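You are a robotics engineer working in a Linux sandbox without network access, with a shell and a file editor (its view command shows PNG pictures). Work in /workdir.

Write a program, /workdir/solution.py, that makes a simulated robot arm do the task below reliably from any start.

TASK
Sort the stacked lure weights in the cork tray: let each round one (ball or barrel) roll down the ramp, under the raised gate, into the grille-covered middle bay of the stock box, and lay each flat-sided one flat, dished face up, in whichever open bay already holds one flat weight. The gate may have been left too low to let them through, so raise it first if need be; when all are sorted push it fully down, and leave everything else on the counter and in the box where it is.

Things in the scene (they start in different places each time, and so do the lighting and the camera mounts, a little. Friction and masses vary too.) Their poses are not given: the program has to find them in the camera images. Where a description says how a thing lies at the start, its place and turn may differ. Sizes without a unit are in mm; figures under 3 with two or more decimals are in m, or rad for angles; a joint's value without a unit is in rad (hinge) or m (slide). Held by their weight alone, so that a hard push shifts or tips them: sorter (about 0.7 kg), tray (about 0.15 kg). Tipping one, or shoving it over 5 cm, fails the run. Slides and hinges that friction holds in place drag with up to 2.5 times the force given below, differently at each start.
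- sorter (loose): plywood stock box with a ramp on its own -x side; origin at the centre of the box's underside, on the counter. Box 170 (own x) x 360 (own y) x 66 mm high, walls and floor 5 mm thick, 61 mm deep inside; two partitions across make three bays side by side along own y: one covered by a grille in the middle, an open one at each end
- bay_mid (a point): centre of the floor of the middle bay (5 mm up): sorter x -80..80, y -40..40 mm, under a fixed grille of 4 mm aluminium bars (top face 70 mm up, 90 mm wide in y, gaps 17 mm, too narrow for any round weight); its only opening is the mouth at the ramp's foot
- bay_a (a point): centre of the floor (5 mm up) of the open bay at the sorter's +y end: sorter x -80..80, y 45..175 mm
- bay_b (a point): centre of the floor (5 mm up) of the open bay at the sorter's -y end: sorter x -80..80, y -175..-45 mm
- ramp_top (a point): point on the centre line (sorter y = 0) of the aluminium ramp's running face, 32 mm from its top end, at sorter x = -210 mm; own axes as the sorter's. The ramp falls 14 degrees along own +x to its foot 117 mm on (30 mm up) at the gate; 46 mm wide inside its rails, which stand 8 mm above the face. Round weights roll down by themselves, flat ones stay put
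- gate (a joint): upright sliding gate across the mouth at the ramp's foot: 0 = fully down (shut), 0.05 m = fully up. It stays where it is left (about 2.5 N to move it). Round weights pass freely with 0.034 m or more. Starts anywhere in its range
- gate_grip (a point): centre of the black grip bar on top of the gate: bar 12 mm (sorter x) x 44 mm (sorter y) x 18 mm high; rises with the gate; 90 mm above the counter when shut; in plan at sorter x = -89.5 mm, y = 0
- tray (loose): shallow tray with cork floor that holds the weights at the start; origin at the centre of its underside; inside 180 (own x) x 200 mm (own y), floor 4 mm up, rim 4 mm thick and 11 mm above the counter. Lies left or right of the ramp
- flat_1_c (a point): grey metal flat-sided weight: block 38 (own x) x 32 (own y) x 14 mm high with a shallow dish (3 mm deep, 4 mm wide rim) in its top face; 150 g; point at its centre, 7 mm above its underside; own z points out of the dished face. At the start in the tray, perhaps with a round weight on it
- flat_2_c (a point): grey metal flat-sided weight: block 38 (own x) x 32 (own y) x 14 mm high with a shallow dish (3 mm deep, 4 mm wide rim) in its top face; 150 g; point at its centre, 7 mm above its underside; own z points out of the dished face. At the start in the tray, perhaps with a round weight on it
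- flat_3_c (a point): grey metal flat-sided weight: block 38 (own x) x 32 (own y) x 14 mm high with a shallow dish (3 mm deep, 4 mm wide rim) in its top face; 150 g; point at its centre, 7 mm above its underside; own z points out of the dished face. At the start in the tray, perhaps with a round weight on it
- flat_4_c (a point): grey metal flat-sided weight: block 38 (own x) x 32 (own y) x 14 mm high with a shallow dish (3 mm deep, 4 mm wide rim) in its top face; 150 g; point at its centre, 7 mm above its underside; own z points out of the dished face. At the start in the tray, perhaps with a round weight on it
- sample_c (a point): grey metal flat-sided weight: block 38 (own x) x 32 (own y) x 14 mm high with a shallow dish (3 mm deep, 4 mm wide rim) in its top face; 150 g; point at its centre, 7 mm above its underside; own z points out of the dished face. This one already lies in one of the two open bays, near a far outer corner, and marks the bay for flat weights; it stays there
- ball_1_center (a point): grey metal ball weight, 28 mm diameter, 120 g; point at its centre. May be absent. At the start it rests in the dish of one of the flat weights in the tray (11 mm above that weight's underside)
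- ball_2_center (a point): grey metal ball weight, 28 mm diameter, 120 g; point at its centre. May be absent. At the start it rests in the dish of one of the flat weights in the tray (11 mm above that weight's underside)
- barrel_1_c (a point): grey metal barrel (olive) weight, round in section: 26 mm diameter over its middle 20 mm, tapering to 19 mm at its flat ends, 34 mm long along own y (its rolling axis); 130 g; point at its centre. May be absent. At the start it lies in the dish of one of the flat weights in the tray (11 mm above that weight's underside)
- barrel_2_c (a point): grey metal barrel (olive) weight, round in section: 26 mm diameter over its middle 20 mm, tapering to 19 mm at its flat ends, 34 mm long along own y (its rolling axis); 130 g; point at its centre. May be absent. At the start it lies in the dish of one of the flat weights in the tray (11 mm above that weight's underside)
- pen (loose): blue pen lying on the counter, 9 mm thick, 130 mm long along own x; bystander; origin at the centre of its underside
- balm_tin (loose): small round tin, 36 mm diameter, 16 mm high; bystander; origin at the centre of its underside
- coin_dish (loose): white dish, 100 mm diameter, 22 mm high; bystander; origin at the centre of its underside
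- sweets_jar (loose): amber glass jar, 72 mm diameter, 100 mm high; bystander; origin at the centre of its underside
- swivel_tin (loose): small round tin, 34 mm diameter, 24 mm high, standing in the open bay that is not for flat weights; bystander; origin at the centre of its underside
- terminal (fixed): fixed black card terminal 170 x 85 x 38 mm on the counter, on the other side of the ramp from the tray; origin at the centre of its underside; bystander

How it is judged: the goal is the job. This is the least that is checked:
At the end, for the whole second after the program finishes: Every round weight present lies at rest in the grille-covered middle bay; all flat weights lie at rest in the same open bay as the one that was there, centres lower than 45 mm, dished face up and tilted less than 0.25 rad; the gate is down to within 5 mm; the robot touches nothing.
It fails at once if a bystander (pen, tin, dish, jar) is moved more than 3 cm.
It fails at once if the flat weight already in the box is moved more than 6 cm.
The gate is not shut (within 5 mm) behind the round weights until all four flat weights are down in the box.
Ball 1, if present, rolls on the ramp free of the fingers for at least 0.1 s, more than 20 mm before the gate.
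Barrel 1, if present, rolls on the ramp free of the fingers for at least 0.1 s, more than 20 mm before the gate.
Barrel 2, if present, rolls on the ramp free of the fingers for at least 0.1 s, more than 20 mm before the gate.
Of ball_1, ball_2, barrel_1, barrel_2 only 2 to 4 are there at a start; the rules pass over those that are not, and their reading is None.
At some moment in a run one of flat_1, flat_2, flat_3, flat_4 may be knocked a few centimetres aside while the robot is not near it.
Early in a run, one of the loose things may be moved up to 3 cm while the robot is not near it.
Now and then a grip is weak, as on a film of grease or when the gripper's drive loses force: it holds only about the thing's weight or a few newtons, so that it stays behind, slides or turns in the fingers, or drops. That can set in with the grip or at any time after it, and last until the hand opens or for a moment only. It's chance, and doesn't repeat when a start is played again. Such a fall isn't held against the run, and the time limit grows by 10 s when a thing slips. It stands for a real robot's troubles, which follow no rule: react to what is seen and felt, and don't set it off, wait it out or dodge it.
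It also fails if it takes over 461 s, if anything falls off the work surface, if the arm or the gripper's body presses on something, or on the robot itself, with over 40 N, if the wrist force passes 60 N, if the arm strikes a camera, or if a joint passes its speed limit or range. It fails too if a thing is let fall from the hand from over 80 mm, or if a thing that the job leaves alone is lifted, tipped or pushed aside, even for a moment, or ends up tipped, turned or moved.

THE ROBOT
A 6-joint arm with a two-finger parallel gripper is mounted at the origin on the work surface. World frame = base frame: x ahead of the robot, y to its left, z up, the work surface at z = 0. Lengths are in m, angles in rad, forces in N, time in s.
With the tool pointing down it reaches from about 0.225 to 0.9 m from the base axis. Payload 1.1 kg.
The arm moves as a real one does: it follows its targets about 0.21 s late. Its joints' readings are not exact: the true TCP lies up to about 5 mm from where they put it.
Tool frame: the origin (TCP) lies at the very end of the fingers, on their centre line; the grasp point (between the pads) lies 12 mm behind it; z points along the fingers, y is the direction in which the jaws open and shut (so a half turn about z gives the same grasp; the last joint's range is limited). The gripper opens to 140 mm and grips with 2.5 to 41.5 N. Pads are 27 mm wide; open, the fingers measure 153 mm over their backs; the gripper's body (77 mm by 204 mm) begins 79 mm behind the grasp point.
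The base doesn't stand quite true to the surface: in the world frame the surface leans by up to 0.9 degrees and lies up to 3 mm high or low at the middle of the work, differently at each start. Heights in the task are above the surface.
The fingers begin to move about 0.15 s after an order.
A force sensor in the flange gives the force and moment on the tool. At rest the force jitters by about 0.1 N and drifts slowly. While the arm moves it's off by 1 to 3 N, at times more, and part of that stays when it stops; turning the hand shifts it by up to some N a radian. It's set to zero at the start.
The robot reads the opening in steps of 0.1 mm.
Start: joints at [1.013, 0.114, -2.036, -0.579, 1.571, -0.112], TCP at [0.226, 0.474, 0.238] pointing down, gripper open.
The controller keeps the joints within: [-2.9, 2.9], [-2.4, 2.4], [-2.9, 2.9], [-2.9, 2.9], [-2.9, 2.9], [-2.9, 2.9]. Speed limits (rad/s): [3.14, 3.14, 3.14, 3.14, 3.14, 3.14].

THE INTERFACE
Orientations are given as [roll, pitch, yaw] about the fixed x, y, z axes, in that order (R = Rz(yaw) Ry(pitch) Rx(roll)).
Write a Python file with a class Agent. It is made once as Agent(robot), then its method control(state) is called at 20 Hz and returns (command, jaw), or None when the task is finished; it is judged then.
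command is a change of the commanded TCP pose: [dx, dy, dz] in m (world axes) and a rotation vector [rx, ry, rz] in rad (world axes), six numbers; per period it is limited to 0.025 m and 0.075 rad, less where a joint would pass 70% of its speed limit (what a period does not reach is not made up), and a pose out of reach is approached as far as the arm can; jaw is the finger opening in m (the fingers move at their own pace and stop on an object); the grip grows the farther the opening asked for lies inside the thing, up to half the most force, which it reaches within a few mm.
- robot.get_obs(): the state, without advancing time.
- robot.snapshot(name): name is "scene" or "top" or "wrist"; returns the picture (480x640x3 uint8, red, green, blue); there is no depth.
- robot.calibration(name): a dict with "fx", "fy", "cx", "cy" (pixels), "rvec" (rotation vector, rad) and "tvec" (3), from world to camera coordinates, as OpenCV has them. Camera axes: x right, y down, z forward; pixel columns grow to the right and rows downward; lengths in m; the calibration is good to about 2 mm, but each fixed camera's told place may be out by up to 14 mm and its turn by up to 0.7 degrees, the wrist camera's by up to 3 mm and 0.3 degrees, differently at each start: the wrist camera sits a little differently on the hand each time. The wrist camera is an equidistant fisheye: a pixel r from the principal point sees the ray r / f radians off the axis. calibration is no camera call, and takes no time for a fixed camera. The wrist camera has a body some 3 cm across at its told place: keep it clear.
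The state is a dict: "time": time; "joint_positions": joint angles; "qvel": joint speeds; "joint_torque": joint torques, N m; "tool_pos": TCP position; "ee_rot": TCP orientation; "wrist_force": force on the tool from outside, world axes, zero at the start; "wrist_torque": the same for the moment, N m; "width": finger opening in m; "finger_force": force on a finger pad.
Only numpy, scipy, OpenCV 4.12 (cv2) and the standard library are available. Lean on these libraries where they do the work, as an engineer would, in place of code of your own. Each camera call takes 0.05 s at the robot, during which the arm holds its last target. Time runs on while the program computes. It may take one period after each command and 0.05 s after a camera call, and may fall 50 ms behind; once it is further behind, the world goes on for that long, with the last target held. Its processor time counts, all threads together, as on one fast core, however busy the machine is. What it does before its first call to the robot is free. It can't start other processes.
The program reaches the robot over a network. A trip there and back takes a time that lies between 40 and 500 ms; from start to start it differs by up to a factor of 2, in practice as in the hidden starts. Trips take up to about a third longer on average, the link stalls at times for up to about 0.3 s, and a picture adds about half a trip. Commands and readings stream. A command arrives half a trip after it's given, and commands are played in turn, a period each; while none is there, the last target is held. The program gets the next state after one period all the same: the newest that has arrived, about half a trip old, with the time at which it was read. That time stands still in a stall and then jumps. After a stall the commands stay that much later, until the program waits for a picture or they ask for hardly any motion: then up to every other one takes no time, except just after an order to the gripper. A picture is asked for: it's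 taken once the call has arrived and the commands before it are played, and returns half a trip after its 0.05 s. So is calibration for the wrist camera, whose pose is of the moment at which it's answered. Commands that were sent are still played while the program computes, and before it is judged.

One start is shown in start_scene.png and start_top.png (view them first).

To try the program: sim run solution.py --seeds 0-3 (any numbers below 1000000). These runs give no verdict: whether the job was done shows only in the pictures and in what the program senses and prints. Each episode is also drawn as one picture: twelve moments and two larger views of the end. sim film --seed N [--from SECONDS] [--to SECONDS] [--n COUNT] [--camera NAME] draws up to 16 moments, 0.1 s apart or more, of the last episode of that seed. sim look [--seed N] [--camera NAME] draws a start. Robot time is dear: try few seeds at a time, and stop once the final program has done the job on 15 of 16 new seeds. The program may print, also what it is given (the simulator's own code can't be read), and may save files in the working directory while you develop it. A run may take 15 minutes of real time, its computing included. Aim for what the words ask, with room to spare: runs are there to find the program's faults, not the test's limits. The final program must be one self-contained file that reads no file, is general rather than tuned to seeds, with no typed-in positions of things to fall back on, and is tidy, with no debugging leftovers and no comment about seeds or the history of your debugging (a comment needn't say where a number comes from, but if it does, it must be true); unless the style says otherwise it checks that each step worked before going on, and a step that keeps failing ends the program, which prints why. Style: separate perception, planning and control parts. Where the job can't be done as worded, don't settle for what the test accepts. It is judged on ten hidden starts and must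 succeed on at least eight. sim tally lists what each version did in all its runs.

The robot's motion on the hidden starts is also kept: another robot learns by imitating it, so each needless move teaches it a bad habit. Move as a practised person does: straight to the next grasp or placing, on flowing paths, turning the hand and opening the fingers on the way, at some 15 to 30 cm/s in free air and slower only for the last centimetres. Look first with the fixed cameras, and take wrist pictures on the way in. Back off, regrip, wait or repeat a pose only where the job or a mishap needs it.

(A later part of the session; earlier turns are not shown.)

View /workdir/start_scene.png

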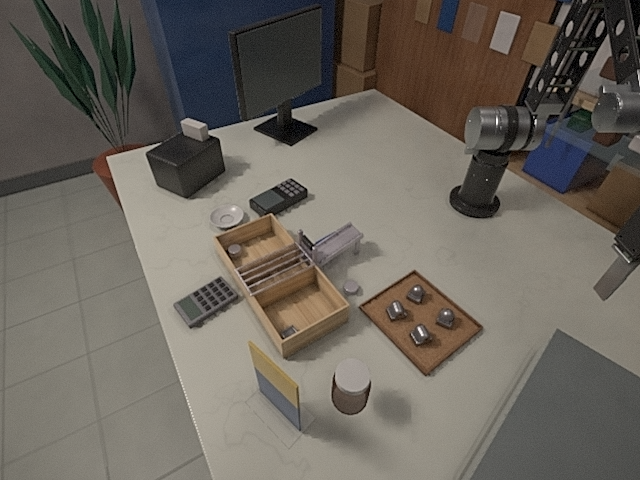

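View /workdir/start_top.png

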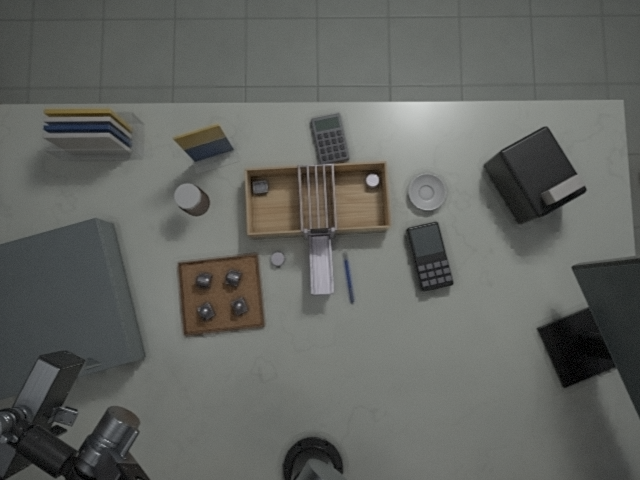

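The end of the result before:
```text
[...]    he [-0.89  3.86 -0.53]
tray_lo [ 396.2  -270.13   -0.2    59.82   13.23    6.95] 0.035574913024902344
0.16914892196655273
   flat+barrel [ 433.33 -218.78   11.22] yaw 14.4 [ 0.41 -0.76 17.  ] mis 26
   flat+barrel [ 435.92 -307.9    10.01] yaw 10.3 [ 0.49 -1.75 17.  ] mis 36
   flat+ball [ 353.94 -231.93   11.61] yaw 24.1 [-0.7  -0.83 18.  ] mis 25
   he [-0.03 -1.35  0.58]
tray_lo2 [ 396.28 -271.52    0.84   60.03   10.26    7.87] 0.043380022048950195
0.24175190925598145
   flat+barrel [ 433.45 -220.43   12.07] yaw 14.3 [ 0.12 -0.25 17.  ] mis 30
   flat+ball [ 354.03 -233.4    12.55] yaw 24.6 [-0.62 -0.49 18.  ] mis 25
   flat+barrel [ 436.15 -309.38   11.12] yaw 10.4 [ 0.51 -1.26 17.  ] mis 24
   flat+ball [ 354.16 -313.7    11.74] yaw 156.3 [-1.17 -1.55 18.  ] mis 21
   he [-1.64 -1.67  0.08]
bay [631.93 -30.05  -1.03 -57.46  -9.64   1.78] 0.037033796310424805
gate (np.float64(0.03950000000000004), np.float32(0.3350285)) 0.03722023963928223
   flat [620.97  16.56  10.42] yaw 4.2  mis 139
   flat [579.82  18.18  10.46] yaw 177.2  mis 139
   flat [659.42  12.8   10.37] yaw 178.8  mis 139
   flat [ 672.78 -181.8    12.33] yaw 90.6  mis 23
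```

View /workdir/m0.png

View /workdir/m.png

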